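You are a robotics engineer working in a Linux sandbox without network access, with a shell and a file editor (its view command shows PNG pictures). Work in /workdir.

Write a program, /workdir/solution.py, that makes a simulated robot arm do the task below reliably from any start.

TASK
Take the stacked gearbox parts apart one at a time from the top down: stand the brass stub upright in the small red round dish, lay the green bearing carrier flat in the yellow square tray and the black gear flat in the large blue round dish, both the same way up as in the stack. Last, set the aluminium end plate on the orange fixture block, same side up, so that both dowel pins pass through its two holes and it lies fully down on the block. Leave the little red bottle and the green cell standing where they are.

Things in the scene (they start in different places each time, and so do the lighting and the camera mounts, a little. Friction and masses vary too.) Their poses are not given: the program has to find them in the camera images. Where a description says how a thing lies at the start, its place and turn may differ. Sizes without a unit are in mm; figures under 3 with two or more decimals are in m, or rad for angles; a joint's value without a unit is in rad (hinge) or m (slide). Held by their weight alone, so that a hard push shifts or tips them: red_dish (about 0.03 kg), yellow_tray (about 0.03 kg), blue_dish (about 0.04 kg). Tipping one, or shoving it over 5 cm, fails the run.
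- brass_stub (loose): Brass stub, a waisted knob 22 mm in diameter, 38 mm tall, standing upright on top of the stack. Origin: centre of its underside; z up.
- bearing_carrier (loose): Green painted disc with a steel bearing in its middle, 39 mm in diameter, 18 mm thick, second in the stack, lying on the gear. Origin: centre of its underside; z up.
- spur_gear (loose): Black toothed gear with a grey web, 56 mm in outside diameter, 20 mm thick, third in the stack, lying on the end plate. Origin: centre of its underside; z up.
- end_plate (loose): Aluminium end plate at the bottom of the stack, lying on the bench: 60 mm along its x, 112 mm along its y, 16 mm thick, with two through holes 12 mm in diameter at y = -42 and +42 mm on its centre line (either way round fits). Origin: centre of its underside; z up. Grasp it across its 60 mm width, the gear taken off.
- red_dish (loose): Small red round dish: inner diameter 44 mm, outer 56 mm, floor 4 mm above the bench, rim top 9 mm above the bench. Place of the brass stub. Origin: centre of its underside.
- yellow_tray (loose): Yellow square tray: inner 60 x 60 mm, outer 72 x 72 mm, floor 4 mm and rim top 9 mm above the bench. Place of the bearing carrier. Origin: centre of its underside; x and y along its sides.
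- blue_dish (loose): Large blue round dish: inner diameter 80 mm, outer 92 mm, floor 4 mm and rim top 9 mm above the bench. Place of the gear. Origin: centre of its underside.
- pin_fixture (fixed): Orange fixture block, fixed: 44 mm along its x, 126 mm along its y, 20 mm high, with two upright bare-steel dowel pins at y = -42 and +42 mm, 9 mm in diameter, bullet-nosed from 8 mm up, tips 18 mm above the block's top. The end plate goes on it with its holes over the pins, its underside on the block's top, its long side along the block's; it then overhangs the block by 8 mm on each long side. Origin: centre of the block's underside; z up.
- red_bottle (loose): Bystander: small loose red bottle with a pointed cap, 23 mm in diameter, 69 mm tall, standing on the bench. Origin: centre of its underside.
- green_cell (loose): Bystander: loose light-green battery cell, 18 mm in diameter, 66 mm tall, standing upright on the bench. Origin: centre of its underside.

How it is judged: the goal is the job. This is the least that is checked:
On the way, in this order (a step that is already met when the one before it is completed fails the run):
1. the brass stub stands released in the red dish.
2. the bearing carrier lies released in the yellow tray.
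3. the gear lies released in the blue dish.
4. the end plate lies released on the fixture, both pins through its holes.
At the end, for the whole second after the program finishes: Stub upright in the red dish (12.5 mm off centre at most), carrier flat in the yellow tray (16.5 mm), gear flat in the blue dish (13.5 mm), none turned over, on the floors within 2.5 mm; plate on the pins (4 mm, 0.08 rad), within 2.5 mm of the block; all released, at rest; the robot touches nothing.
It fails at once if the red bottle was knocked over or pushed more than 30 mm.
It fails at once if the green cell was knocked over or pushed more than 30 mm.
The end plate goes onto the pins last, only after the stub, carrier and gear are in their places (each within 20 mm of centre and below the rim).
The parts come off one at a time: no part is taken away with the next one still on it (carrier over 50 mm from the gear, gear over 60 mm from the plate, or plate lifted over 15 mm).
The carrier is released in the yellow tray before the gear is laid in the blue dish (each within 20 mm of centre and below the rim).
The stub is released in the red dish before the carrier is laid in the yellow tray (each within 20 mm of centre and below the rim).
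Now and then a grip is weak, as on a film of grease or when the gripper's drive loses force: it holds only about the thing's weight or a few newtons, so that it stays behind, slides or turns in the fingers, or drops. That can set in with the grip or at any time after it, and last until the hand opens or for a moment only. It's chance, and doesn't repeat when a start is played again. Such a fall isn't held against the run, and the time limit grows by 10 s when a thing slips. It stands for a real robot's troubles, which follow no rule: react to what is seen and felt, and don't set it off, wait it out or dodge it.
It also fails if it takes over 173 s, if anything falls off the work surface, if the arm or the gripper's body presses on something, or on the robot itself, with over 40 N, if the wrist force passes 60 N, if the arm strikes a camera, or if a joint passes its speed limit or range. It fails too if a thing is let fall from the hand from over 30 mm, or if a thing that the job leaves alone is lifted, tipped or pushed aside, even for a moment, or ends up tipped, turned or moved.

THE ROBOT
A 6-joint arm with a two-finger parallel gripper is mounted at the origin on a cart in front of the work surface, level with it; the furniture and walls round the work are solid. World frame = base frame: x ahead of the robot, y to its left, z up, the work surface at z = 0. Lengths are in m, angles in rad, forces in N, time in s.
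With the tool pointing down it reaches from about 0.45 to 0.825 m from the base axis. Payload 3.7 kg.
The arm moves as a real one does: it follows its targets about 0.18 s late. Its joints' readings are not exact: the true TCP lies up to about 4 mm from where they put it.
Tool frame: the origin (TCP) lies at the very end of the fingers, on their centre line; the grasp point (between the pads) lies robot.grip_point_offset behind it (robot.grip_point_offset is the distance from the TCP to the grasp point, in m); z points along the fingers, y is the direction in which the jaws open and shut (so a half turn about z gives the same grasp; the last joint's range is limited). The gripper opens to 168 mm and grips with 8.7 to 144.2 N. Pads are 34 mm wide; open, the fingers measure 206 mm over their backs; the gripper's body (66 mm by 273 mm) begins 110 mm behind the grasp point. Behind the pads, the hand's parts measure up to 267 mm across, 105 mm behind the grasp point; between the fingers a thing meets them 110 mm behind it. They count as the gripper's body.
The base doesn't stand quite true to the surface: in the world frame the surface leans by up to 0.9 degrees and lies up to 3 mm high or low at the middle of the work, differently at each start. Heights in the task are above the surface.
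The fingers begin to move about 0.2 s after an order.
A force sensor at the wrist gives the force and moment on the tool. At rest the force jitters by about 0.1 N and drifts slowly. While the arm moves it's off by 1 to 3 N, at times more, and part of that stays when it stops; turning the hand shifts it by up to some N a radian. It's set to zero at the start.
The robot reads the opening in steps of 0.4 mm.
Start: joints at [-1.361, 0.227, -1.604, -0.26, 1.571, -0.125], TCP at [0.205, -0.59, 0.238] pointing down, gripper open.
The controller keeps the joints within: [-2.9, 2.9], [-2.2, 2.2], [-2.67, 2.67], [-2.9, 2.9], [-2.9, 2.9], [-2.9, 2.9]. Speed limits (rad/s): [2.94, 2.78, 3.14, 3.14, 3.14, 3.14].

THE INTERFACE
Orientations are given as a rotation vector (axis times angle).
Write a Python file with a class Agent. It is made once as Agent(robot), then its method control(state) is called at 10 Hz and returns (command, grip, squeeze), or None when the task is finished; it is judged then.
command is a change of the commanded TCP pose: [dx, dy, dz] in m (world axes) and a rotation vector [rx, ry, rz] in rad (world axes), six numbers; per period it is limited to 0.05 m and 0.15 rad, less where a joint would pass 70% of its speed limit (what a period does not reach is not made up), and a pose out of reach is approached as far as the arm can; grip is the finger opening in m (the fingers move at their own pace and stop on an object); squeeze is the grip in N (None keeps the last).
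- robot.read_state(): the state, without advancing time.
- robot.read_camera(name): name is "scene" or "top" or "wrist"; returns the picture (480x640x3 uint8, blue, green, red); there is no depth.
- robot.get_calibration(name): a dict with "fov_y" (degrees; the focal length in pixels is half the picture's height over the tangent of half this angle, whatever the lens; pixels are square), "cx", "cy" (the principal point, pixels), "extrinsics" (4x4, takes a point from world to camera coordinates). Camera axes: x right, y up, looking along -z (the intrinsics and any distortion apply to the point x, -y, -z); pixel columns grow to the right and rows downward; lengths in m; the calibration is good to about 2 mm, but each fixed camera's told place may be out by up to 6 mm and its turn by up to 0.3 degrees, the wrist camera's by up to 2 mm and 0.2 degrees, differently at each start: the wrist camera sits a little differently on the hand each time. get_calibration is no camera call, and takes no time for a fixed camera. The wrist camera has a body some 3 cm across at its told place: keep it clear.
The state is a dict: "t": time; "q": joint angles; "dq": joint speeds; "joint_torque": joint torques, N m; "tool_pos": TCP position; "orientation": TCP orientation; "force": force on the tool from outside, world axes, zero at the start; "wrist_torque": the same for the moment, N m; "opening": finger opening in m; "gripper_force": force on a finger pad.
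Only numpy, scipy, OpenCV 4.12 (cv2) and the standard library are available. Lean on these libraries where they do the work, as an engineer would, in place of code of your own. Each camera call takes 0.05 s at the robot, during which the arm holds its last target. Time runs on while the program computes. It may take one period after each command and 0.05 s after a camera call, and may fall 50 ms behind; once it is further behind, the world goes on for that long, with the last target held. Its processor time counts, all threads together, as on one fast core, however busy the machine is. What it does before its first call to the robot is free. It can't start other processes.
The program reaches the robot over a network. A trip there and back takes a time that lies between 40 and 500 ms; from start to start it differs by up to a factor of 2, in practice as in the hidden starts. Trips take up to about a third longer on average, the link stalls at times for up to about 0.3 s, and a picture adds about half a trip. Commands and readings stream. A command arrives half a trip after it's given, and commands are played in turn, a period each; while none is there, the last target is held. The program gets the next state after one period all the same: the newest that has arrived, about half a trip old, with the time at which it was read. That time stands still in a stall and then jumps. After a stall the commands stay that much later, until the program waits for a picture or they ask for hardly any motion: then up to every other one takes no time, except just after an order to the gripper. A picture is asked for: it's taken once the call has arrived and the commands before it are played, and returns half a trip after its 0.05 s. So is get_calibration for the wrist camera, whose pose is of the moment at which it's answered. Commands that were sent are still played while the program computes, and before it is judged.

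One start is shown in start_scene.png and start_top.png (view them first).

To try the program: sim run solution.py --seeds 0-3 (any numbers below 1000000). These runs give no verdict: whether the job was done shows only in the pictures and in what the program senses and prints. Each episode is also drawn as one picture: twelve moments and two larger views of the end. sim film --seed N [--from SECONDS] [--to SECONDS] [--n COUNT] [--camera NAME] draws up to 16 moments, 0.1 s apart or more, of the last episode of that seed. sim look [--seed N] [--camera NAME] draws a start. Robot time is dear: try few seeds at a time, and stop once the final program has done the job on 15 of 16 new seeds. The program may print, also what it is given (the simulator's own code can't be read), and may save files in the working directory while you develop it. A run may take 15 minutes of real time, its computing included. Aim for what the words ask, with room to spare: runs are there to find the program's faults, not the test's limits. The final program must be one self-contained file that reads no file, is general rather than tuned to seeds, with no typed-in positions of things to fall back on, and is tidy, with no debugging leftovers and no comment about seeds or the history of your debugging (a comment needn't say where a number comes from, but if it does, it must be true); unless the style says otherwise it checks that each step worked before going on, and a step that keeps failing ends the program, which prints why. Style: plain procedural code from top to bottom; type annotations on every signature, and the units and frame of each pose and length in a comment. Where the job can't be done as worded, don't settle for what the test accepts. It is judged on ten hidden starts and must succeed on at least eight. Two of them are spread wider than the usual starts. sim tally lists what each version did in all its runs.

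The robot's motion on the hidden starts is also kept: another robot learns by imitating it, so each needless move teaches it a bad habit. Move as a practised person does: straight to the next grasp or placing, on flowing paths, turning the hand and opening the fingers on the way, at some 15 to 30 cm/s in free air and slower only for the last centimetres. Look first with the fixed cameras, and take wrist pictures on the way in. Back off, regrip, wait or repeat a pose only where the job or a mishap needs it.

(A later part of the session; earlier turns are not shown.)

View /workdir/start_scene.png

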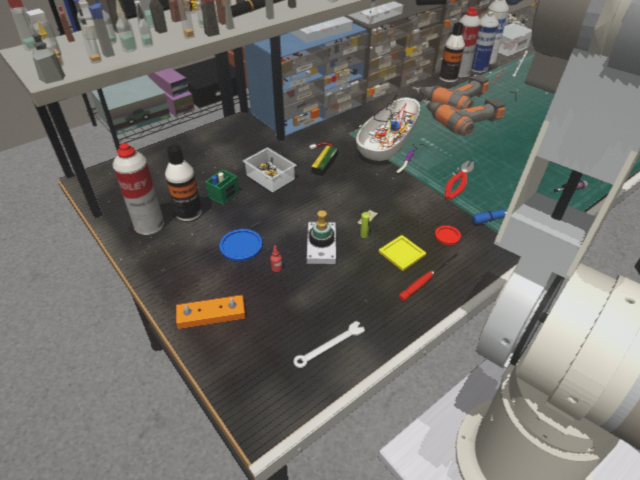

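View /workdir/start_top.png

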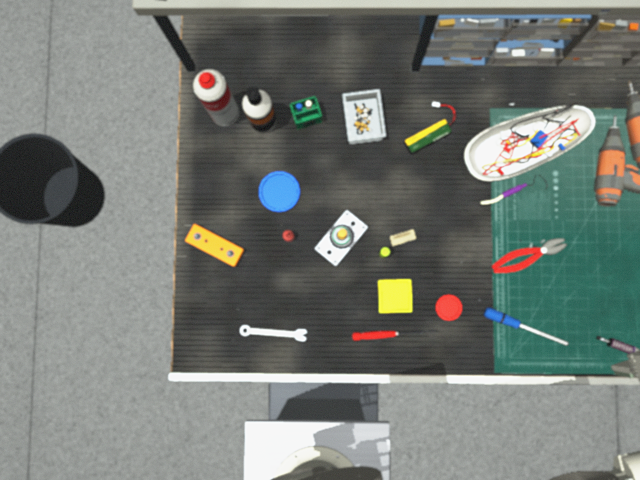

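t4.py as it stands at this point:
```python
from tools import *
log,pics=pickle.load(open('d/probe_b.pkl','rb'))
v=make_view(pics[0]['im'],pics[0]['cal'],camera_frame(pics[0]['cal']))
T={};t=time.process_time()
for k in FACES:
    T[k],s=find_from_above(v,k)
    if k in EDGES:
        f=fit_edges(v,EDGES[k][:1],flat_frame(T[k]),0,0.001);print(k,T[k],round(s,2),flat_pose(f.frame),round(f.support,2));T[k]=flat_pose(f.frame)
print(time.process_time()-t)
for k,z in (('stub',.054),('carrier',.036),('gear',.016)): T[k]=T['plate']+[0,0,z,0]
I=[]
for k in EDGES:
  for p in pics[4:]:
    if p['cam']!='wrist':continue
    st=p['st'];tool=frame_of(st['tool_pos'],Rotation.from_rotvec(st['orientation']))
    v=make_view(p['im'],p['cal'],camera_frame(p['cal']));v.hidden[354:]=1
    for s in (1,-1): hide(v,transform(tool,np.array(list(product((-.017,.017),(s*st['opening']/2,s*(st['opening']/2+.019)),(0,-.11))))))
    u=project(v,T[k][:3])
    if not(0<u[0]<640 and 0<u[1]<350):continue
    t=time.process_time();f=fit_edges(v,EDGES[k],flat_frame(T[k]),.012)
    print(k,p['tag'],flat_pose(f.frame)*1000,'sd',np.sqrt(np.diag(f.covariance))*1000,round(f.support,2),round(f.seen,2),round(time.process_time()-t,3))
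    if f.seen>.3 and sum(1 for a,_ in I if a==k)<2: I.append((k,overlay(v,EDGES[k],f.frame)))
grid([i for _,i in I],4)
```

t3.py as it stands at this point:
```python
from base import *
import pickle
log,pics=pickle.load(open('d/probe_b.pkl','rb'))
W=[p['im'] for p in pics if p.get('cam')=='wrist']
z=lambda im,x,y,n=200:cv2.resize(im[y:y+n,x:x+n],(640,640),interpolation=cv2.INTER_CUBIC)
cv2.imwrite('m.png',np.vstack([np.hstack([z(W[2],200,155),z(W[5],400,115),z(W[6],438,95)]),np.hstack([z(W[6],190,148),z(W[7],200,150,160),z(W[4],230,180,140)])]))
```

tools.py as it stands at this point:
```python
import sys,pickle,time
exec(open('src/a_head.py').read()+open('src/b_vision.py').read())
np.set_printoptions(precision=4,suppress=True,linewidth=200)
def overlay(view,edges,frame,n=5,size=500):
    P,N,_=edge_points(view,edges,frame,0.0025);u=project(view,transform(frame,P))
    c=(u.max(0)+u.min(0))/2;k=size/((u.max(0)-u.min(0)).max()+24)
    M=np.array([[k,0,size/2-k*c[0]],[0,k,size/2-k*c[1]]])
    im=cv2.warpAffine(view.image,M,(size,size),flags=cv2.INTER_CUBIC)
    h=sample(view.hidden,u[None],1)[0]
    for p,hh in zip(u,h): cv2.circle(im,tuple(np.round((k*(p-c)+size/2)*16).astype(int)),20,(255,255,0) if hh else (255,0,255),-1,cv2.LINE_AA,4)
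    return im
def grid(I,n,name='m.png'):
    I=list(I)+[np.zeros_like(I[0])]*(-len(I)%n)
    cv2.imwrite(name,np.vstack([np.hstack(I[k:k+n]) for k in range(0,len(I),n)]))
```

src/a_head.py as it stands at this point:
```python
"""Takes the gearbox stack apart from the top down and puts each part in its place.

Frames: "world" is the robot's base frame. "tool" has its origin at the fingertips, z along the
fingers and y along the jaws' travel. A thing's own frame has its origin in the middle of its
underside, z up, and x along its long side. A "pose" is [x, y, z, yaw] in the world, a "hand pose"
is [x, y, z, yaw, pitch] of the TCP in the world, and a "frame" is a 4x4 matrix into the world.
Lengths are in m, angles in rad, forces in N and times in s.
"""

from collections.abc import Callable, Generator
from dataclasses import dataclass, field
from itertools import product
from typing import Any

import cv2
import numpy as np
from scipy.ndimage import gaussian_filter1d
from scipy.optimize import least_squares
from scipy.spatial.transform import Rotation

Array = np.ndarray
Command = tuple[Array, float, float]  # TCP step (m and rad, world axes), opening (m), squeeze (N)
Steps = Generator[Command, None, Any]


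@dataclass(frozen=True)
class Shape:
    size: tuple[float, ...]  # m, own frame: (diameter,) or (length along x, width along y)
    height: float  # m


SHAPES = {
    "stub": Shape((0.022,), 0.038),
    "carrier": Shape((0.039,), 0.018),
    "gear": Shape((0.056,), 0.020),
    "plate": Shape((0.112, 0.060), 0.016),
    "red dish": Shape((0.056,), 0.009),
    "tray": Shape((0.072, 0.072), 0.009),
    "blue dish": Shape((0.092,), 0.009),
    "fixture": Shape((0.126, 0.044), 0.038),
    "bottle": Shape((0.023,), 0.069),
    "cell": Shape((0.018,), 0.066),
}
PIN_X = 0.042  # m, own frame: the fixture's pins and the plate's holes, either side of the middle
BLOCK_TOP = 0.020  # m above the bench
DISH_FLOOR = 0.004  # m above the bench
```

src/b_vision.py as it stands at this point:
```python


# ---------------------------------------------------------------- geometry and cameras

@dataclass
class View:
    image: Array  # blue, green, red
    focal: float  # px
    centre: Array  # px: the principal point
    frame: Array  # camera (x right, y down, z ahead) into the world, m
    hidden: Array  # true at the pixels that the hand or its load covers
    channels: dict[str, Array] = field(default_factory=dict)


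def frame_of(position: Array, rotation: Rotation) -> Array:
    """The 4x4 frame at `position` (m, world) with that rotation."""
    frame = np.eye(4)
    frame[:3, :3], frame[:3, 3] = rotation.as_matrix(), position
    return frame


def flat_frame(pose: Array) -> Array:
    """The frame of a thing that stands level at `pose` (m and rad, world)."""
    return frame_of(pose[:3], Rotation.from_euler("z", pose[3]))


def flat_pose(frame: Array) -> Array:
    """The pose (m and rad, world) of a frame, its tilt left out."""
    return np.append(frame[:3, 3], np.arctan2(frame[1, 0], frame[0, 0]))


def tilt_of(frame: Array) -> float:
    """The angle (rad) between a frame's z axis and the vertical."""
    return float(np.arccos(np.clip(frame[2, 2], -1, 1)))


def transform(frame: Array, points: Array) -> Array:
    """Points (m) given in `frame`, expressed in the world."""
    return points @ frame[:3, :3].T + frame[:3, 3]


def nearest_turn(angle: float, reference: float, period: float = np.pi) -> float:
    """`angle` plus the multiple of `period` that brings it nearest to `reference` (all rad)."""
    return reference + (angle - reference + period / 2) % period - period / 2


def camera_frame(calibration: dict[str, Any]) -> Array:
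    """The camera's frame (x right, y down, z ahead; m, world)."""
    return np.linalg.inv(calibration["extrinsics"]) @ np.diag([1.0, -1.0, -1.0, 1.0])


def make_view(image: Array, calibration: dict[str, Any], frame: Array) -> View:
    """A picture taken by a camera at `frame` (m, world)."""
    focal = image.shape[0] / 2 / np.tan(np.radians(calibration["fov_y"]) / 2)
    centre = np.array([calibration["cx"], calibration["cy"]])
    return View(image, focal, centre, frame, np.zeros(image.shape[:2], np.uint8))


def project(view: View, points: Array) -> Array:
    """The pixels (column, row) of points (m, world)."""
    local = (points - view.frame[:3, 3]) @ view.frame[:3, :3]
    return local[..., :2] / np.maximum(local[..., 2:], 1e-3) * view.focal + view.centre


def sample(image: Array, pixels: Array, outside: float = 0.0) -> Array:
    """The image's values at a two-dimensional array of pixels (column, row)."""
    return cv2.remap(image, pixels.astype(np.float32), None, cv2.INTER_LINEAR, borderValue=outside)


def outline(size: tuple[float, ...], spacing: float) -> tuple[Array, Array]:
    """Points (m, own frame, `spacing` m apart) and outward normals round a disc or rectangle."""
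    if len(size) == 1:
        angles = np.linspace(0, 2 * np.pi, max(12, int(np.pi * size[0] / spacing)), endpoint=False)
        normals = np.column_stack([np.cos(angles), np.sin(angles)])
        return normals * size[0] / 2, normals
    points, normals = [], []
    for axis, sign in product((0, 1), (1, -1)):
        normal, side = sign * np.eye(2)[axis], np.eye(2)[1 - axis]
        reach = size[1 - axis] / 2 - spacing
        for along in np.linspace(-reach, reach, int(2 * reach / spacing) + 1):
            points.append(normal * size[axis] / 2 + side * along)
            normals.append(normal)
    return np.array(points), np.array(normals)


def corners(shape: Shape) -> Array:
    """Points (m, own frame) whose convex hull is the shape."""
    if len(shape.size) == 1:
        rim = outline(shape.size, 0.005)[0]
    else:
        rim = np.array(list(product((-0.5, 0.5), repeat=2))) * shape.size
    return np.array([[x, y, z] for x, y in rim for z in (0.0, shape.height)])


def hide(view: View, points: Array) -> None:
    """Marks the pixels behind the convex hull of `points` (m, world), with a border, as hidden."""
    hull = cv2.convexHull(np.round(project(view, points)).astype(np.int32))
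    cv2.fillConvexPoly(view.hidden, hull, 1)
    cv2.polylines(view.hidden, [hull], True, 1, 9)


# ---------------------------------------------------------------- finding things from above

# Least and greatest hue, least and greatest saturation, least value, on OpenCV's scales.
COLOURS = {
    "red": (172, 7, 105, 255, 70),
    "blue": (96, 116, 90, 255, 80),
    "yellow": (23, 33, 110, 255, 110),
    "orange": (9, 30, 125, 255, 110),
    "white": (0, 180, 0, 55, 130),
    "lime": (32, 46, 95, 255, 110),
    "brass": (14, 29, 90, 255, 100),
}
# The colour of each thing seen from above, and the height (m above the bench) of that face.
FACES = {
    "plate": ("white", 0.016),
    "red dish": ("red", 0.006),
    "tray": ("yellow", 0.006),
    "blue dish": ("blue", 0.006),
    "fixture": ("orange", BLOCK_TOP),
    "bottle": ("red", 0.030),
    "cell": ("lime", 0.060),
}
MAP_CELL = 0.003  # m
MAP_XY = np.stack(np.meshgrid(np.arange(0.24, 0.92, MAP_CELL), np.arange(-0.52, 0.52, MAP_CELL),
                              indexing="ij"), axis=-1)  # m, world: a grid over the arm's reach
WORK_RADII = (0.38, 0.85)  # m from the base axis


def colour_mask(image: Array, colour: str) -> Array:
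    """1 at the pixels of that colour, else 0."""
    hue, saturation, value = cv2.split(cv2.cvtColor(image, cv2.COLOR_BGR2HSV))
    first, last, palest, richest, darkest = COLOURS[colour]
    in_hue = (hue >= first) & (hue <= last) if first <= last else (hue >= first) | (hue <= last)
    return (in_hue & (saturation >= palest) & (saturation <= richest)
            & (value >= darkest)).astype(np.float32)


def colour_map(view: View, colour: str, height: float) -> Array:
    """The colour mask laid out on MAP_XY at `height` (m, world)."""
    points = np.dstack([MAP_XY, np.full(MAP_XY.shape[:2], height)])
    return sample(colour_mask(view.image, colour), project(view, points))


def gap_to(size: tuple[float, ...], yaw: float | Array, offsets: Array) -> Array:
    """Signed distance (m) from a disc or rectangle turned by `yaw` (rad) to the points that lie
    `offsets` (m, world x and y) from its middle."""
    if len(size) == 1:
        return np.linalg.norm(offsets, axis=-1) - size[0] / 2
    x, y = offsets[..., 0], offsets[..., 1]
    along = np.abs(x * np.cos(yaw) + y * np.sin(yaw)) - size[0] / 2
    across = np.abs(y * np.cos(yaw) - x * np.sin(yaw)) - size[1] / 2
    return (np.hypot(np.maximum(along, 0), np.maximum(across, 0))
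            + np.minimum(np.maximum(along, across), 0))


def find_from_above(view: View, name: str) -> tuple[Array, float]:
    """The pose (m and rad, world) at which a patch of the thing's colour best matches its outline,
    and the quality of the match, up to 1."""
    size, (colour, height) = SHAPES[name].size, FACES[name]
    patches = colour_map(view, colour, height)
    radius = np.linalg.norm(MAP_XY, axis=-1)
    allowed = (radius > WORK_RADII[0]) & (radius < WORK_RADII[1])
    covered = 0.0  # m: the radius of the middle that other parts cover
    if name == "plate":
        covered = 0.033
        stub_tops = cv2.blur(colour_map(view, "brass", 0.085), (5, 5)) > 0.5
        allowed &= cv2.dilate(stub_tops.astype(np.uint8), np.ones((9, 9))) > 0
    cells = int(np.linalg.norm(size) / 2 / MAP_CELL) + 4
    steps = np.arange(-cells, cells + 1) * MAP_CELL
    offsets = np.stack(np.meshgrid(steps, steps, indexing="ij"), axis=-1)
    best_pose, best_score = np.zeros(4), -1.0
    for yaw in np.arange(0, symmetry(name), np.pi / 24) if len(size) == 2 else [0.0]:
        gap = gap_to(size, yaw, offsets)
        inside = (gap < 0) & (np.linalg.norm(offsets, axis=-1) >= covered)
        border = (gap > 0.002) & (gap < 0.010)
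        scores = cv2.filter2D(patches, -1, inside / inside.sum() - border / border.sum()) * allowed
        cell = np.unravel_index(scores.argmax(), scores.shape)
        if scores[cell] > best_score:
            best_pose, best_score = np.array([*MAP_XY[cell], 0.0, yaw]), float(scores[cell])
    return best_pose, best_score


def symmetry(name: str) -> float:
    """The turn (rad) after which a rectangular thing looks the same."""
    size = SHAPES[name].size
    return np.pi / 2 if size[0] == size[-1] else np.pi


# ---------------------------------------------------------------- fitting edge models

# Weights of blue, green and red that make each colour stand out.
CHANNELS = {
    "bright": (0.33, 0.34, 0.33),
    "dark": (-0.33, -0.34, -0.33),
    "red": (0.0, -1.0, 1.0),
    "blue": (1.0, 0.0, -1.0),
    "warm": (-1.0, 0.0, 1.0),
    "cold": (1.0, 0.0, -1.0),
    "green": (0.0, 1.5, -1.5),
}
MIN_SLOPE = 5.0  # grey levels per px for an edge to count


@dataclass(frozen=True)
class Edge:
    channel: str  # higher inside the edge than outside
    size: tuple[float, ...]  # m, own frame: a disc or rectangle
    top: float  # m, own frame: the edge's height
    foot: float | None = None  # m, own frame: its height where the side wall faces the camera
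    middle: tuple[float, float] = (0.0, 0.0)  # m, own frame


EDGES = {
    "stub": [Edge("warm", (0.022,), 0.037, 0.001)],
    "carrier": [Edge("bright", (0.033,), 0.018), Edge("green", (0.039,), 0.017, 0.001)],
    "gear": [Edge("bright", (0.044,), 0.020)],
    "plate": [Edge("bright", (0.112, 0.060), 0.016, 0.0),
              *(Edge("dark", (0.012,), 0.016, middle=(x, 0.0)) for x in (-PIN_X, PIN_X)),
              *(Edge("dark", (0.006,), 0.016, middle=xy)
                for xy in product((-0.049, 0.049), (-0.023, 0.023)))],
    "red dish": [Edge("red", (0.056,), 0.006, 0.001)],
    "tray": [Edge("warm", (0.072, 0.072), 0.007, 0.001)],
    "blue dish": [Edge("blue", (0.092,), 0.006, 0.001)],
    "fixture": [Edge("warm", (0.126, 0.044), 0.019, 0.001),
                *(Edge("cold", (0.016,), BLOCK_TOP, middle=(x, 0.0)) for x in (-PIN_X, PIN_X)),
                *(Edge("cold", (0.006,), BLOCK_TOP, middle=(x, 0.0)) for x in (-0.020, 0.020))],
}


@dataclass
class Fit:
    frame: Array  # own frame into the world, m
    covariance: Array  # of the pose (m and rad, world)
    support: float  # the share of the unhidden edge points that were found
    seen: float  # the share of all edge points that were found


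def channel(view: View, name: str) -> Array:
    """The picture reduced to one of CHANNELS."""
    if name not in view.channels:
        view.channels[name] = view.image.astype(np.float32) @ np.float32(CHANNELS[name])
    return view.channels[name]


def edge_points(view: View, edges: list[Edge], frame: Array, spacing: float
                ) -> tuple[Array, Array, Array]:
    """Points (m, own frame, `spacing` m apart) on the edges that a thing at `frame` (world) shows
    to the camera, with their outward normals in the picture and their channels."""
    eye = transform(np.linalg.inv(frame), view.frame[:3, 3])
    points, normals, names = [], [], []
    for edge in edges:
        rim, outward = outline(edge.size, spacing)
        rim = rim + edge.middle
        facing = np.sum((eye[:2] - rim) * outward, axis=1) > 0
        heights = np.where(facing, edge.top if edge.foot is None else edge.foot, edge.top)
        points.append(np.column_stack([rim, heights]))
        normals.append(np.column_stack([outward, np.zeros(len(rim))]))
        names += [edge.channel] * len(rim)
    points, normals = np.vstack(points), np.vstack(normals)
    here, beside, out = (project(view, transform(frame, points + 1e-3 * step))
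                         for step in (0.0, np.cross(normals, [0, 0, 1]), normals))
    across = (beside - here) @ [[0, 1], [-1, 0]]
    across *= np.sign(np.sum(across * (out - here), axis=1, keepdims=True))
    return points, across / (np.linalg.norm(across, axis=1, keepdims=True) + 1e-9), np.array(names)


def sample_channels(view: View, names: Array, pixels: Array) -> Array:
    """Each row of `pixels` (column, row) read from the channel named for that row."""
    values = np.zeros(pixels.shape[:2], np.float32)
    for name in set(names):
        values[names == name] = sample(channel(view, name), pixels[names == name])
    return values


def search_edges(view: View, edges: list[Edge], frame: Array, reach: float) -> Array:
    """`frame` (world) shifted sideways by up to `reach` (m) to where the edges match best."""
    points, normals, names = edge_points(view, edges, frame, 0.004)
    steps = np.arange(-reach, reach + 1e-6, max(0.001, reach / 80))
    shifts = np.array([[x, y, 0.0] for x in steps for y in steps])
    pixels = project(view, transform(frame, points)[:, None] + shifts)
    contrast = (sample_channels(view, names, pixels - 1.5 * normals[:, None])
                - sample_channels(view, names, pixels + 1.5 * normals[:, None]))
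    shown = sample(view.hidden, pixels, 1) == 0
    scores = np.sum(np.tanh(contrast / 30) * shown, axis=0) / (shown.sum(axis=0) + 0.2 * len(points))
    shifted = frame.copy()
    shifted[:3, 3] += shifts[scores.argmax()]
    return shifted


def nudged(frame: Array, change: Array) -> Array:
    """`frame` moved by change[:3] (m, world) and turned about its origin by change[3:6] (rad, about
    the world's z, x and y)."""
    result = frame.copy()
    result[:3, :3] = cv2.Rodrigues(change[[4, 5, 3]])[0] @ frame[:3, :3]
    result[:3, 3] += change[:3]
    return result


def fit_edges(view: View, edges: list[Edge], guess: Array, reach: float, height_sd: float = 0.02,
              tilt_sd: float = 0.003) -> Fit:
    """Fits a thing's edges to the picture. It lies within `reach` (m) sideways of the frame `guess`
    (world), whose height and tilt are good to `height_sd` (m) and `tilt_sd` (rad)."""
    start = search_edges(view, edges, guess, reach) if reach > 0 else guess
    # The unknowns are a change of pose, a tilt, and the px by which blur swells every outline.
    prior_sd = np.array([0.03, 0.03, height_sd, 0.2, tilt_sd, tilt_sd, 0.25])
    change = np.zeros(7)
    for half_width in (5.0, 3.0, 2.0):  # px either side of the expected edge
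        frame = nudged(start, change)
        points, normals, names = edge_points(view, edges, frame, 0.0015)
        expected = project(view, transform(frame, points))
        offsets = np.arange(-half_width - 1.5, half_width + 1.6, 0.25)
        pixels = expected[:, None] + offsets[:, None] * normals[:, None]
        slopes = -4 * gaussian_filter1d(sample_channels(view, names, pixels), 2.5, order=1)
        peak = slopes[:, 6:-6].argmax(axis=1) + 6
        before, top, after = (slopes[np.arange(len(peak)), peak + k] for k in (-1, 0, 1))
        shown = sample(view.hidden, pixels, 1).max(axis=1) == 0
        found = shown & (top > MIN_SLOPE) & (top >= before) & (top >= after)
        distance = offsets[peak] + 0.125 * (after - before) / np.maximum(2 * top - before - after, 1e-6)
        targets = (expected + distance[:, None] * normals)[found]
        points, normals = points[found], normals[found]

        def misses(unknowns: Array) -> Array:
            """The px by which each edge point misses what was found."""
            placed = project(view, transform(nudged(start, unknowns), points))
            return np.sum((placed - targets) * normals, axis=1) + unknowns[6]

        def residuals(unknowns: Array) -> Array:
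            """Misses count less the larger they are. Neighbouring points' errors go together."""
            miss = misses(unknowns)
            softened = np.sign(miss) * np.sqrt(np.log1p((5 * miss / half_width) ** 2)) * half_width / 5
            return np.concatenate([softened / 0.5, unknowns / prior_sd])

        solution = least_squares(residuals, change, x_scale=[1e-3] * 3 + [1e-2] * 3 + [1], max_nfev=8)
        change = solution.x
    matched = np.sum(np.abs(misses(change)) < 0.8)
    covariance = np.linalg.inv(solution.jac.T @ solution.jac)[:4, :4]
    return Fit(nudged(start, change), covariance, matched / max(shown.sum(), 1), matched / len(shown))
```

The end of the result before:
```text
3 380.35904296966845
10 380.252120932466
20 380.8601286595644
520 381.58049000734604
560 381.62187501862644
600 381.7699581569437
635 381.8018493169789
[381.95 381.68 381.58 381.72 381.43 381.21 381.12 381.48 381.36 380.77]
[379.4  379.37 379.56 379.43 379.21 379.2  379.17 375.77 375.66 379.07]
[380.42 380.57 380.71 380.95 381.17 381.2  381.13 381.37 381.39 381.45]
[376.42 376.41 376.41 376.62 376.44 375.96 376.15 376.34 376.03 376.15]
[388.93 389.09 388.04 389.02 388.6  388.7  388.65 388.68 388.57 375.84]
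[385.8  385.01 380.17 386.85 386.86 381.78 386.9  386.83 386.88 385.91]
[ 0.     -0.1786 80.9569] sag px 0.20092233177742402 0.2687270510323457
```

```bash
cd /workdir; cat > t6.py <<'E'
from tools import *
log,pics=pickle.load(open('d/probe_b.pkl','rb'))
W=[p for p in pics if p.get('cam')=='wrist']
def view(p):
    st=p['st'];tool=frame_of(st['tool_pos'],Rotation.from_rotvec(st['orientation']))
    v=make_view(p['im'],p['cal'],camera_frame(p['cal']));v.hidden[354:]=1
    for s in (1,-1): hide(v,transform(tool,np.array(list(product((-.017,.017),(s*st['opening']/2,s*(st['opening']/2+.019)),(0,-.11))))))
    return v
def measure(v,e,frame):
    P,N,nm=edge_points(v,[e],frame,0.0007);u=project(v,transform(frame,P));o=np.arange(-4,4.1,.25)
    px=u[:,None]+o[:,None]*N[:,None];sl=-4*gaussian_filter1d(sample_channels(v,nm,px),2.5,order=1)
    k=sl[:,4:-4].argmax(1)+4;r=np.arange(len(k));a,b,c=sl[r,k-1],sl[r,k],sl[r,k+1]
    d=o[k]+.125*(c-a)/np.maximum(2*b-a-c,1e-6);ok=(b>6)&(sample(v.hidden,px,1).max(1)==0)
    if ok.sum()<8:return None
    q=(u+d[:,None]*N)[ok];ray=np.c_[(q-v.centre)/v.focal,np.ones(len(q))]@v.frame[:3,:3].T@frame[:3,:3]
    eye=transform(np.linalg.inv(frame),v.frame[:3,3]);X=(eye+ray*((P[ok,2]-eye[2])/ray[:,2])[:,None])[:,:2]*1000
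    if len(e.size)==1: return least_squares(lambda p:np.linalg.norm(X-p[:2],axis=1)-p[2]/2,[*np.array(e.middle)*1000,e.size[0]*1000],loss='cauchy',f_scale=.2).x.round(2)
    R=P[ok]*1000;return np.round([np.median(X[abs(R[:,a]-s*e.size[a]*500)<.01,a]) if (abs(R[:,a]-s*e.size[a]*500)<.01).any() else 0 for a in (0,1) for s in (1,-1)],2)
for k,pose,ids in (('fixture',[.4164,.0497,-.004,1.2608],[6,7]),('plate',[.5762,.0397,-.002,.594],[1,2,5,6])):
  for i in ids:
    v=view(W[i]);f=fit_edges(v,EDGES[k],flat_frame(np.array(pose)),.005);print(k,i,flat_pose(f.frame))
    print('  ',*[measure(v,e,f.frame) for e in EDGES[k]])
    if k=='plate':
      for n,z in (('gear',.016),('carrier',.036),('stub',.054)):
        g=f.frame.copy();g[2,3]+=z;h=fit_edges(v,EDGES[n],g,.008,.0001);print('     ',n,h.frame[:3,3],round(h.support,2),*[measure(v,e,h.frame) for e in EDGES[n]])
E
python3 t6.py
```

```text
fixture 6 [ 0.4164  0.0497 -0.0041  1.2608]
   [ 63.2  -63.03  22.15 -22.18] [-42.43   0.1   16.66] [41.95 -0.01 16.56] [-20.25   0.01   6.21] [19.91 -0.01  6.23]
fixture 7 [ 0.416   0.0496 -0.005   1.2607]
   [ 63.25   0.    22.16 -22.17] None [41.84  0.01 16.74] None [19.74  0.02  6.41]
plate 1 [ 0.5759  0.04   -0.0027  0.5935]
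   [ 55.86 -56.04  30.42 -30.5 ] [-41.42  -0.18  11.82] [42.62  0.06 11.23] [-49.31 -23.65   6.57] [-49.51  23.43   5.8 ] [ 49.77 -23.65   5.84] [49.67 23.54  5.86]
      gear [0.5779 0.0391 0.0133] 0.72 [-0.13  0.05 45.25]
      carrier [0.5771 0.0387 0.0333] 0.72 [-0.03  0.1  33.43] [-0.11  0.19 38.24]
      stub [0.5785 0.0408 0.0513] 0.67 [-0.24 -0.24 19.42]
plate 2 [ 0.5762  0.0397 -0.0022  0.595 ]
   [ 55.95 -56.05  30.32 -30.46] [-41.39  -0.14  11.7 ] [42.47 -0.01 11.37] [-49.4  -23.48   6.59] [-49.54  23.56   6.56] [ 49.52 -23.62   5.93] [49.56 23.37  6.04]
      gear [0.5782 0.0387 0.0138] 0.72 [-0.13  0.04 45.19]
      carrier [0.5774 0.0384 0.0338] 0.7 [-0.02  0.02 33.18] [-0.11  0.13 38.19]
      stub [0.5787 0.0405 0.0518] 0.5 [ 0.14 -0.41 19.54]
plate 5 [ 0.5764  0.0404 -0.0016  0.5939]
   [ 55.89 -55.97  30.08 -30.2 ] [-41.15   0.34  11.76] [42.22  0.46 11.42] [-49.23 -23.51   6.54] [-49.5   23.24   6.61] [ 49.39 -23.41   6.01] [49.34 23.29  6.06]
      gear [0.5783 0.0394 0.0144] 0.68 [-0.08 -0.05 45.05]
      carrier [0.5776 0.0391 0.0344] 0.77 [-0.09 -0.15 33.26] [-0.04 -0.03 38.18]
      stub [0.578  0.0417 0.0524] 0.78 [ 0.16 -0.01 20.38]
plate 6 [ 0.5771  0.0402 -0.0015  0.592 ]
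   [ 55.93 -55.96  29.95 -29.99] [-41.72   0.73  11.67] [41.53  0.7  11.72] [-49.22 -23.37   6.37] [-49.28  23.09   6.38] [ 49.31 -23.41   6.47] [49.43 23.14  6.53]
      gear [0.5791 0.0391 0.0145] 0.71 [ 0.01 -0.07 44.93]
      carrier [0.5784 0.0388 0.0345] 0.81 [-0.05 -0.11 32.87] [ 0.03  0.05 38.12]
      stub [0.578  0.0412 0.0525] 0.72 [-0.06 -0.   20.31]
```

```bash
cd /workdir; python3 - <<'E'
s=open('src/b_vision.py').read()
a=s.index('@dataclass(frozen=True)\nclass Edge');b=s.index('@dataclass\nclass Fit')
s=s[:a]+'''@dataclass(frozen=True)
class Edge:
    channel: str  # higher inside the edge than outside
    size: tuple[float, ...]  # m, own frame: a disc or rectangle
    top: float  # m, own frame: the edge's height
    foot: float | None = None  # m, own frame: its height where the side wall faces the camera
    middle: tuple[float, float] = (0.0, 0.0)  # m, own frame
    sd: float = 0.5  # px: how far each of its points is trusted


EDGES = {
    "stub": [Edge("warm", (0.0203,), 0.037, 0.001)],
    "carrier": [Edge("bright", (0.033,), 0.018), Edge("green", (0.0382,), 0.017, 0.001)],
    "gear": [Edge("bright", (0.045,), 0.020)],
    "plate": [Edge("bright", (0.112, 0.060), 0.016, 0.0, sd=1.5),
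              *(Edge("dark", (0.012,), 0.016, middle=(x, 0.0), sd=1.5) for x in (-PIN_X, PIN_X)),
              *(Edge("dark", (0.0064,), 0.016, middle=xy, sd=0.3)
                for xy in product((-0.0493, 0.0493), (-0.0233, 0.0233)))],
    "red dish": [Edge("red", (0.0563,), 0.006, 0.001)],
    "tray": [Edge("warm", (0.072, 0.072), 0.007, 0.001)],
    "blue dish": [Edge("blue", (0.0924,), 0.006, 0.001)],
    "fixture": [Edge("warm", (0.1257, 0.044), 0.019, 0.001, sd=0.8),
                *(Edge("cold", (0.0165,), BLOCK_TOP, middle=(x, 0.0)) for x in (-PIN_X, PIN_X)),
                *(Edge("cold", (0.0062,), BLOCK_TOP, middle=(x, 0.0)) for x in (-0.020, 0.020))],
}


'''+s[b:]
a=s.index('def edge_points')
s=s[:a]+'''def edge_points(view: View, edges: list[Edge], frame: Array, spacing: float
                ) -> tuple[Array, Array, Array]:
    """Points (m, own frame, `spacing` m apart) on the edges that a thing at `frame` (world) shows
    to the camera, their outward normals in the picture, and the index of each one's edge."""
    eye = transform(np.linalg.inv(frame), view.frame[:3, 3])
    points, normals, owners = [], [], []
    for index, edge in enumerate(edges):
        rim, outward = outline(edge.size, spacing)
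        rim = rim + edge.middle
        facing = np.sum((eye[:2] - rim) * outward, axis=1) > 0
        heights = np.where(facing, edge.top if edge.foot is None else edge.foot, edge.top)
        points.append(np.column_stack([rim, heights]))
        normals.append(np.column_stack([outward, np.zeros(len(rim))]))
        owners += [index] * len(rim)
    points, normals = np.vstack(points), np.vstack(normals)
    here, beside, out = (project(view, transform(frame, points + 1e-3 * step))
                         for step in (0.0, np.cross(normals, [0, 0, 1]), normals))
    across = (beside - here) @ [[0, 1], [-1, 0]]
    across *= np.sign(np.sum(across * (out - here), axis=1, keepdims=True))
    return points, across / (np.linalg.norm(across, axis=1, keepdims=True) + 1e-9), np.array(owners)


def sample_channels(view: View, edges: list[Edge], owners: Array, pixels: Array) -> Array:
    """Each row of `pixels` (column, row) read from the channel of the edge that owns that row."""
    return np.vstack([sample(channel(view, edge.channel), pixels[owners == index])
                      for index, edge in enumerate(edges)])


def search_edges(view: View, edges: list[Edge], frame: Array, reach: float) -> tuple[Array, float]:
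    """`frame` (world) shifted sideways by up to `reach` (m) to where the edges match best, and the
    quality of that match, up to 1."""
    points, normals, owners = edge_points(view, edges, frame, 0.004)
    steps = np.arange(-reach, reach + 1e-6, max(0.001, reach / 80))
    shifts = np.stack(np.meshgrid(steps, steps, 0.0), axis=-1).reshape(-1, 3)
    pixels = project(view, transform(frame, points)[:, None] + shifts)
    contrast = (sample_channels(view, edges, owners, pixels - 1.5 * normals[:, None])
                - sample_channels(view, edges, owners, pixels + 1.5 * normals[:, None]))
    shown = sample(view.hidden, pixels, 1) == 0
    scores = np.sum(np.tanh(contrast / 30) * shown, axis=0) / (shown.sum(axis=0) + 0.2 * len(points))
    return nudged(frame, np.append(shifts[scores.argmax()], np.zeros(3))), float(scores.max())


def nudged(frame: Array, change: Array) -> Array:
    """`frame` moved by change[:3] (m, world) and turned about its origin by change[3:6] (rad, about
    the world's z, x and y)."""
    result = frame.copy()
    result[:3, :3] = cv2.Rodrigues(change[[4, 5, 3]])[0] @ frame[:3, :3]
    result[:3, 3] += change[:3]
    return result


def fit_edges(view: View, edges: list[Edge], guess: Array, reach: float, height_sd: float = 0.02,
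              tilt_sd: float = 0.003) -> Fit:
    """Fits a thing's edges to the picture. It lies within `reach` (m) sideways of the frame `guess`
    (world), whose height and tilt are good to `height_sd` (m) and `tilt_sd` (rad)."""
    start = search_edges(view, edges, guess, reach)[0] if reach > 0 else guess
    # The unknowns are a change of frame, and for each edge the px by which blur swells it.
    prior = np.diag(np.array([0.03, 0.03, height_sd, 0.2, tilt_sd, tilt_sd] + [0.3] * len(edges)) ** -2)
    unknowns = np.zeros(len(prior))
    for half_width in (5.0, 3.0, 2.0):  # px either side of the expected edge
        frame = nudged(start, unknowns)
        points, normals, owners = edge_points(view, edges, frame, 0.0015)
        expected = project(view, transform(frame, points))
        offsets = np.arange(-half_width - 1.5, half_width + 1.6, 0.25)
        pixels = expected[:, None] + offsets[:, None] * normals[:, None]
        slopes = -4 * gaussian_filter1d(sample_channels(view, edges, owners, pixels), 2.5, order=1)
        peak = slopes[:, 6:-6].argmax(axis=1) + 6
        before, top, after = (slopes[np.arange(len(peak)), peak + k] for k in (-1, 0, 1))
        shown = sample(view.hidden, pixels, 1).max(axis=1) == 0
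        found = shown & (top > MIN_SLOPE) & (top >= before) & (top >= after)
        distance = offsets[peak] + 0.125 * (after - before) / np.maximum(2 * top - before - after, 1e-6)

        moved = [project(view, transform(nudged(frame, step), points)) for step in 1e-5 * np.eye(6)]
        jacobian = np.column_stack([np.sum((pixel - expected) * normals, axis=1) / 1e-5 for pixel in moved]
                                   + [owners == index for index in range(len(edges))])
        measured = distance + jacobian[:, :6] @ unknowns[:6]
        trust = found / np.array([edge.sd for edge in edges])[owners] ** 2
        for tolerance in half_width * np.array([1.0, 0.5, 0.3, 0.2, 0.2]):  # px
            weights = trust / (1 + ((measured - jacobian @ unknowns) / tolerance) ** 2)
            information = jacobian.T @ (weights[:, None] * jacobian) + prior
            unknowns = np.linalg.solve(information, jacobian.T @ (weights * measured))
    matched = np.sum(found & (np.abs(measured - jacobian @ unknowns) < 0.9))
    return Fit(nudged(start, unknowns), np.linalg.inv(information)[:4, :4],
               matched / max(shown.sum(), 1), matched / len(shown))
'''
s=s.replace('''            best_pose, best_score = np.array([*MAP_XY[cell], 0.0, yaw]), float(scores[cell])
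''','''            best_score = float(scores[cell])
            near = (scores >= 0.85 * best_score) & (gap_to((0.02,), 0.0, MAP_XY - MAP_XY[cell]) < 0)
            best_pose = np.array([*MAP_XY[near].mean(axis=0), 0.0, yaw])
''')
open('src/b_vision.py','w').write(s)
h=open('src/a_head.py').read().replace('from scipy.optimize import least_squares\n','');open('src/a_head.py','w').write(h)
E
OMP_NUM_THREADS=1 python3 t4.py | grep -v "^stub\|^gear\|^carr"
python3 - <<'E'
from tools import *
from scipy.optimize import least_squares
D=pickle.load(open('d/p0.pkl','rb'))
V=[make_view(D[c][0],D[c][1],camera_frame(D[c][1])) for c in ('top','scene')]
cv2.imwrite('m.png',np.hstack([cv2.resize(V[0].image[40:200,170:330],None,fx=5,fy=5),cv2.resize(V[1].image[100:260,90:250],None,fx=5,fy=5)]))
E
```

View /workdir/m.png

```text
plate [0.5854 0.0436 0.     0.5236] 0.87 [0.5863 0.044  0.     0.5904] 0.95
red dish [ 0.6176 -0.0704  0.      0.    ] 0.85 [ 0.6174 -0.0711  0.     -0.    ] 1.0
tray [ 0.5877 -0.249   0.      1.1781] 0.88 [ 0.5874 -0.2489  0.0001  1.2198] 0.96
blue dish [0.528 0.161 0.    0.   ] 0.82 [ 0.5272  0.1612  0.0001 -0.    ] 1.0
fixture [0.4241 0.0544 0.     1.309 ] 0.8 [0.4242 0.0543 0.0002 1.2579] 1.0
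1.0751258529999999
plate plate [576.6044  40.1767  -0.4102 594.4506] sd [0.1106 0.0647 0.3619 0.865 ] 0.85 0.83 0.058
plate plate [576.6732  39.7563  -0.7724 593.8096] sd [0.1021 0.0594 0.3    0.7672] 0.95 0.87 0.059
plate red [576.7374  38.3425   3.2726 589.3067] sd [0.2405 0.4927 0.9129 2.1492] 0.92 0.41 0.057
plate blue [576.484   40.5827  -1.0913 594.7733] sd [0.0543 0.1308 0.2929 0.8653] 0.83 0.83 0.052
plate fix [577.2101  40.1849  -1.4873 591.9783] sd [0.1042 0.0772 0.238  1.0417] 0.81 0.81 0.046
plate fix [576.9457  40.1453  -2.9314 593.0871] sd [0.0985 0.1021 0.2386 1.2666] 0.86 0.55 0.05
plate fix [577.7737  39.7633  -2.4977 593.7961] sd [0.1949 0.2897 0.5819 1.5729] 0.87 0.44 0.057
red dish plate [607.9875 -73.5152  -0.5848  -0.5045] sd [  0.46     1.1578   3.0718 199.9846] 1.0 0.87 0.022
red dish plate [608.0893 -73.7359  -0.5688  -0.4736] sd [  0.4105   1.0379   2.4242 199.9296] 1.0 0.9 0.015
red dish red [607.2218 -73.5834  -0.1118   0.117 ] sd [  0.6141   0.1913   2.3565 199.9932] 1.0 0.97 0.015
red dish tray [605.1611 -64.9816  -9.3352  48.1064] sd [  0.3684   1.7283   2.5472 198.6116] 0.79 0.69 0.017
red dish fix [609.5564 -74.8594  -5.001   -0.0183] sd [  1.3158   1.7383   3.1058 199.9994] 1.0 0.43 0.017
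tray red [ 577.9703 -250.3074   -3.3652 1226.8424] sd [0.6457 0.8493 1.8766 1.5868] 0.99 0.97 0.027
tray tray [ 577.7757 -250.2323   -1.4559 1224.8836] sd [0.422  0.2562 1.8303 1.6761] 0.97 0.83 0.027
blue dish plate [515.3296 157.8643  -1.1691  -4.4764] sd [  0.7194   0.4567   1.8421 197.2983] 0.98 0.82 0.023
blue dish plate [514.8773 157.9469  -1.9679  12.4179] sd [  0.6494   0.4175   1.4731 194.7099] 0.92 0.74 0.022
blue dish blue [516.9532 156.626    1.3547  -0.0834] sd [  0.3912   0.0557   1.4391 199.6747] 1.0 0.87 0.017
blue dish fix [518.5861 156.4556  -0.056   -0.0345] sd [  0.2234   0.1289   1.3018 199.999 ] 1.0 0.65 0.015
blue dish fix [518.3935 156.4502  -1.3154  -0.0812] sd [  0.1823   0.1067   0.8632 199.997 ] 1.0 0.55 0.015
fixture fix [ 416.5244   49.8022   -2.8472 1260.388 ] sd [0.0898 0.1253 0.4407 0.8892] 0.99 0.99 0.043
fixture fix [ 416.3417   49.9133   -2.6284 1260.7363] sd [0.225  0.2118 1.2888 3.0312] 1.0 0.42 0.037
fixture fix [ 417.0382   49.8638   -1.379  1261.235 ] sd [0.2516 0.2264 1.3005 3.5635] 1.0 0.38 0.039
```

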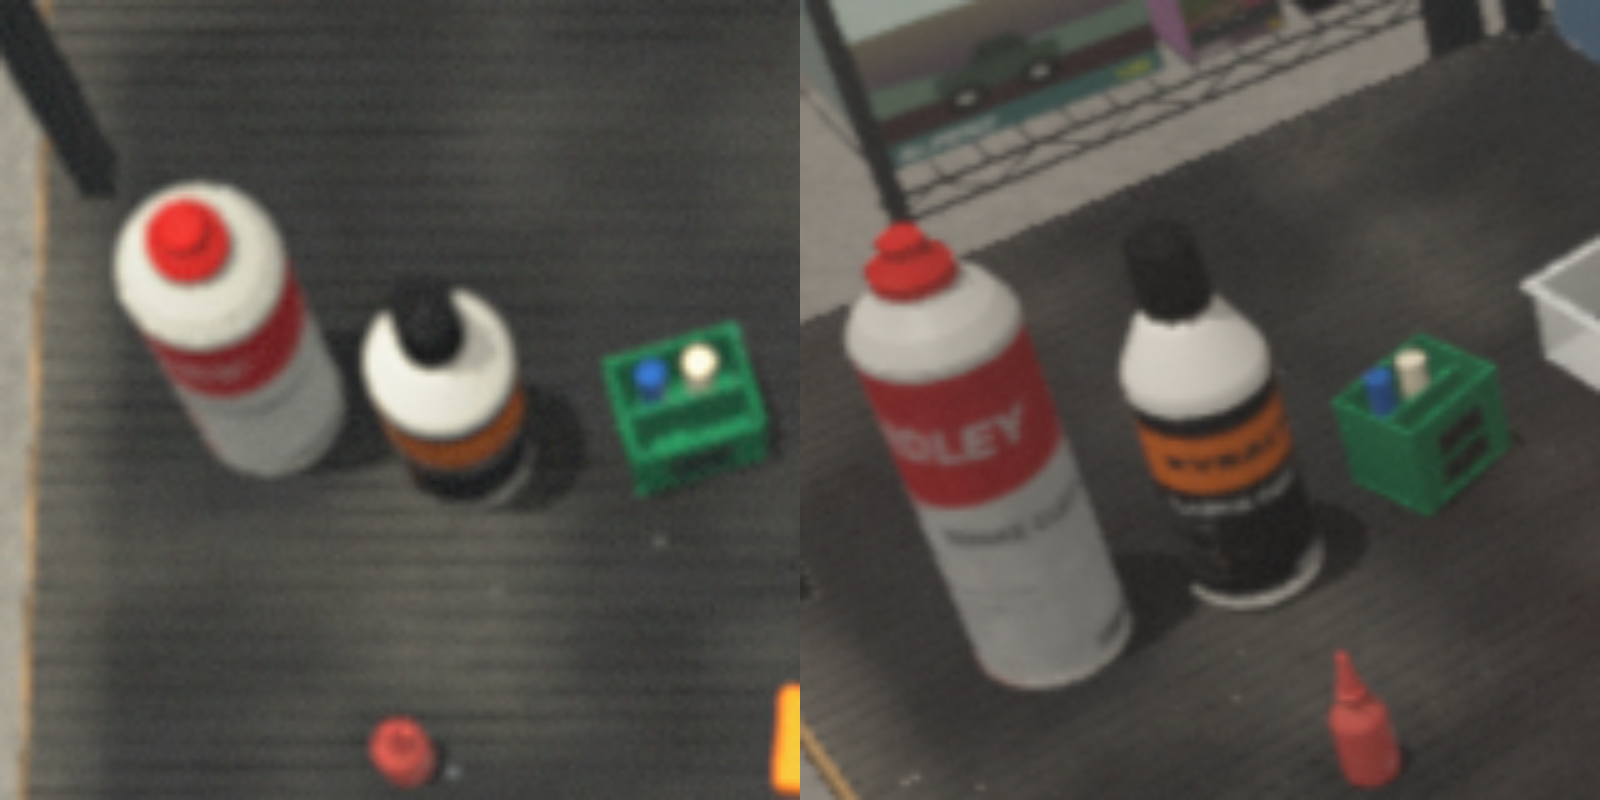

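```bash
cd /workdir; cat > t7.py <<'E'
from tools import *
D=pickle.load(open('d/p0.pkl','rb'));cal=D['top'][1]
for s in range(40):
    v=make_view(cv2.imread(f'looks/top_{s}.png'),cal,camera_frame(cal))
    T={};S={}
    for k in FACES:
        T[k],S[k]=find_from_above(v,k)
        if k in EDGES: T[k]=flat_pose(fit_edges(v,EDGES[k][:1],flat_frame(T[k]),0,0.001).frame)
    m=colour_mask(v.image,'red');m[110:]=0;m[:,:160]=0;m[:,250:]=0
    hsv=cv2.cvtColor(v.image,cv2.COLOR_BGR2HSV);m*=hsv[...,2]>200;ys,xs=np.nonzero(m);u=np.array([np.median(xs),np.median(ys)])
    ray=v.frame[:3,:3]@np.r_[(u-v.centre)/v.focal,1];can=(v.frame[:3,3]+ray*(0.195-v.frame[2,3])/ray[2])[:2]
    L=[]
    for k in ('plate','fixture'):
        p=T[k];g={o:gap_to((.036,.098),p[3],transform(flat_frame(T[o]),np.c_[(r:=outline(SHAPES[o].size,.003)[0]),np.zeros(len(r))])[:,:2]-p[:2]).min() for o in T if o!=k}
        o=min(g,key=g.get)
        L.append(f'{k} r={np.hypot(*p[:2]):.3f} finger {g[o]*1000:4.0f} {o:9s} can {1000*(gap_to((.066,.273),p[3],can-p[:2])-.035):4.0f} b2 {1000*(gap_to((.066,.273),p[3],can+[-.018,-.095]-p[:2])-.015):4.0f}')
    print(s,can.round(3),*L,'r',np.round([min(np.hypot(*T[k][:2]) for k in T),max(np.hypot(*T[k][:2]) for k in T)],3),round(min(S.values()),2))
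E
OMP_NUM_THREADS=1 python3 t7.py
```

```text
0 [0.861 0.224] plate r=0.580 finger   73 red dish  can  195 b2  192 fixture r=0.699 finger   54 plate     can  244 b2  168 r [0.491 0.707] 0.77
1 [0.885 0.254] plate r=0.626 finger  104 bottle    can  254 b2  246 fixture r=0.738 finger   75 red dish  can  174 b2   97 r [0.559 0.738] 0.77
2 [0.865 0.247] plate r=0.602 finger   29 bottle    can  259 b2  209 fixture r=0.444 finger   50 plate     can  309 b2  269 r [0.444 0.681] 0.87
3 [0.865 0.234] plate r=0.497 finger  100 fixture   can  528 b2  480 fixture r=0.580 finger   26 tray      can  350 b2  277 r [0.497 0.695] 0.82
4 [0.839 0.255] plate r=0.577 finger   61 bottle    can  243 b2  212 fixture r=0.642 finger   71 tray      can  418 b2  341 r [0.456 0.642] 0.82
5 [0.853 0.236] plate r=0.623 finger   75 cell      can  213 b2  142 fixture r=0.571 finger   81 cell      can  532 b2  458 r [0.44  0.694] 0.6
6 [0.881 0.236] plate r=0.693 finger   90 cell      can  303 b2  226 fixture r=0.530 finger   53 bottle    can  217 b2  225 r [0.46  0.742] 0.85
7 [0.881 0.266] plate r=0.550 finger   17 fixture   can  304 b2  270 fixture r=0.600 finger   77 plate     can  198 b2  152 r [0.432 0.727] 0.77
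8 [0.853 0.247] plate r=0.660 finger   74 cell      can  265 b2  213 fixture r=0.473 finger   49 cell      can  346 b2  289 r [0.473 0.661] 0.77
9 [0.873 0.216] plate r=0.496 finger  112 blue dish can  366 b2  372 fixture r=0.677 finger  104 cell      can  231 b2  155 r [0.496 0.677] 0.86
10 [0.857 0.259] plate r=0.465 finger   38 cell      can  480 b2  412 fixture r=0.482 finger   48 bottle    can  261 b2  224 r [0.465 0.715] 0.85
11 [0.855 0.233] plate r=0.515 finger   44 blue dish can  414 b2  343 fixture r=0.495 finger    7 bottle    can  217 b2  202 r [0.448 0.663] 0.75
12 [0.867 0.23 ] plate r=0.603 finger   74 blue dish can  228 b2  199 fixture r=0.599 finger    5 tray      can  466 b2  391 r [0.499 0.678] 0.82
13 [0.879 0.24 ] plate r=0.647 finger   14 red dish  can  323 b2  254 fixture r=0.487 finger   47 blue dish can  253 b2  233 r [0.487 0.721] 0.76
14 [0.845 0.243] plate r=0.535 finger   56 cell      can  447 b2  379 fixture r=0.428 finger   37 blue dish can  390 b2  331 r [0.428 0.712] 0.81
15 [0.869 0.236] plate r=0.544 finger   44 fixture   can  289 b2  279 fixture r=0.477 finger   52 red dish  can  272 b2  236 r [0.477 0.677] 0.77
16 [0.869 0.226] plate r=0.620 finger   85 bottle    can  201 b2  258 fixture r=0.499 finger   25 cell      can  315 b2  256 r [0.499 0.638] 0.85
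17 [0.885 0.246] plate r=0.577 finger   62 fixture   can  237 b2  229 fixture r=0.580 finger    7 bottle    can  200 b2  153 r [0.526 0.705] 0.8
18 [0.857 0.225] plate r=0.637 finger   46 tray      can  108 b2   97 fixture r=0.590 finger   83 cell      can  427 b2  354 r [0.513 0.727] 0.87
19 [0.851 0.243] plate r=0.723 finger  101 cell      can  373 b2  298 fixture r=0.512 finger    3 cell      can  347 b2  286 r [0.436 0.723] 0.82
20 [0.853 0.247] plate r=0.491 finger  125 bottle    can  247 b2  272 fixture r=0.670 finger   53 cell      can  326 b2  251 r [0.491 0.67 ] 0.84
21 [0.851 0.233] plate r=0.636 finger   57 fixture   can  350 b2  275 fixture r=0.695 finger   75 plate     can  241 b2  164 r [0.503 0.695] 0.83
22 [0.845 0.223] plate r=0.534 finger  119 bottle    can  177 b2  181 fixture r=0.472 finger   57 cell      can  310 b2  263 r [0.471 0.709] 0.62
23 [0.879 0.246] plate r=0.495 finger   58 blue dish can  419 b2  363 fixture r=0.529 finger    5 red dish  can  212 b2  199 r [0.495 0.712] 0.84
24 [0.883 0.228] plate r=0.595 finger   45 cell      can  231 b2  190 fixture r=0.507 finger   32 cell      can  462 b2  394 r [0.459 0.651] 0.81
25 [0.881 0.24 ] plate r=0.648 finger   99 bottle    can  131 b2  101 fixture r=0.472 finger    1 cell      can  406 b2  345 r [0.472 0.65 ] 0.86
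26 [0.855 0.241] plate r=0.522 finger   16 bottle    can  213 b2  208 fixture r=0.586 finger   76 cell      can  373 b2  303 r [0.481 0.678] 0.84
27 [0.879 0.238] plate r=0.543 finger   22 cell      can  346 b2  280 fixture r=0.603 finger   24 red dish  can  133 b2  135 r [0.505 0.711] 0.82
28 [0.871 0.265] plate r=0.498 finger   55 cell      can  357 b2  293 fixture r=0.616 finger   67 cell      can  506 b2  433 r [0.443 0.651] 0.8
29 [0.845 0.229] plate r=0.571 finger   21 bottle    can  236 b2  236 fixture r=0.598 finger   48 blue dish can  159 b2  111 r [0.456 0.701] 0.79
30 [0.877 0.218] plate r=0.661 finger   28 bottle    can  160 b2   88 fixture r=0.615 finger   28 cell      can  322 b2  252 r [0.488 0.661] 0.87
31 [0.873 0.238] plate r=0.564 finger   15 cell      can  376 b2  321 fixture r=0.721 finger   75 tray      can   13 b2   43 r [0.496 0.721] 0.81
32 [0.857 0.244] plate r=0.688 finger   17 tray      can   32 b2   46 fixture r=0.475 finger   69 bottle    can  267 b2  227 r [0.475 0.688] 0.85
33 [0.837 0.223] plate r=0.553 finger   43 bottle    can  166 b2  207 fixture r=0.505 finger    5 red dish  can  265 b2  206 r [0.475 0.663] 0.82
34 [0.873 0.25 ] plate r=0.467 finger   28 tray      can  325 b2  310 fixture r=0.702 finger   98 cell      can  368 b2  291 r [0.467 0.702] 0.77
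35 [0.861 0.239] plate r=0.676 finger   84 cell      can  424 b2  362 fixture r=0.480 finger   69 blue dish can  311 b2  256 r [0.464 0.676] 0.85
36 [0.851 0.223] plate r=0.489 finger   32 bottle    can  380 b2  329 fixture r=0.566 finger   37 red dish  can  142 b2  126 r [0.485 0.681] 0.84
37 [0.855 0.223] plate r=0.486 finger  122 bottle    can  251 b2  272 fixture r=0.683 finger   64 blue dish can  315 b2  239 r [0.486 0.683] 0.82
38 [0.853 0.231] plate r=0.611 finger   36 tray      can  415 b2  355 fixture r=0.643 finger   51 tray      can  170 b2  101 r [0.473 0.643] 0.78
39 [0.869 0.23 ] plate r=0.614 finger   12 fixture   can  283 b2  210 fixture r=0.526 finger   13 cell      can  424 b2  353 r [0.465 0.732] 0.82
```

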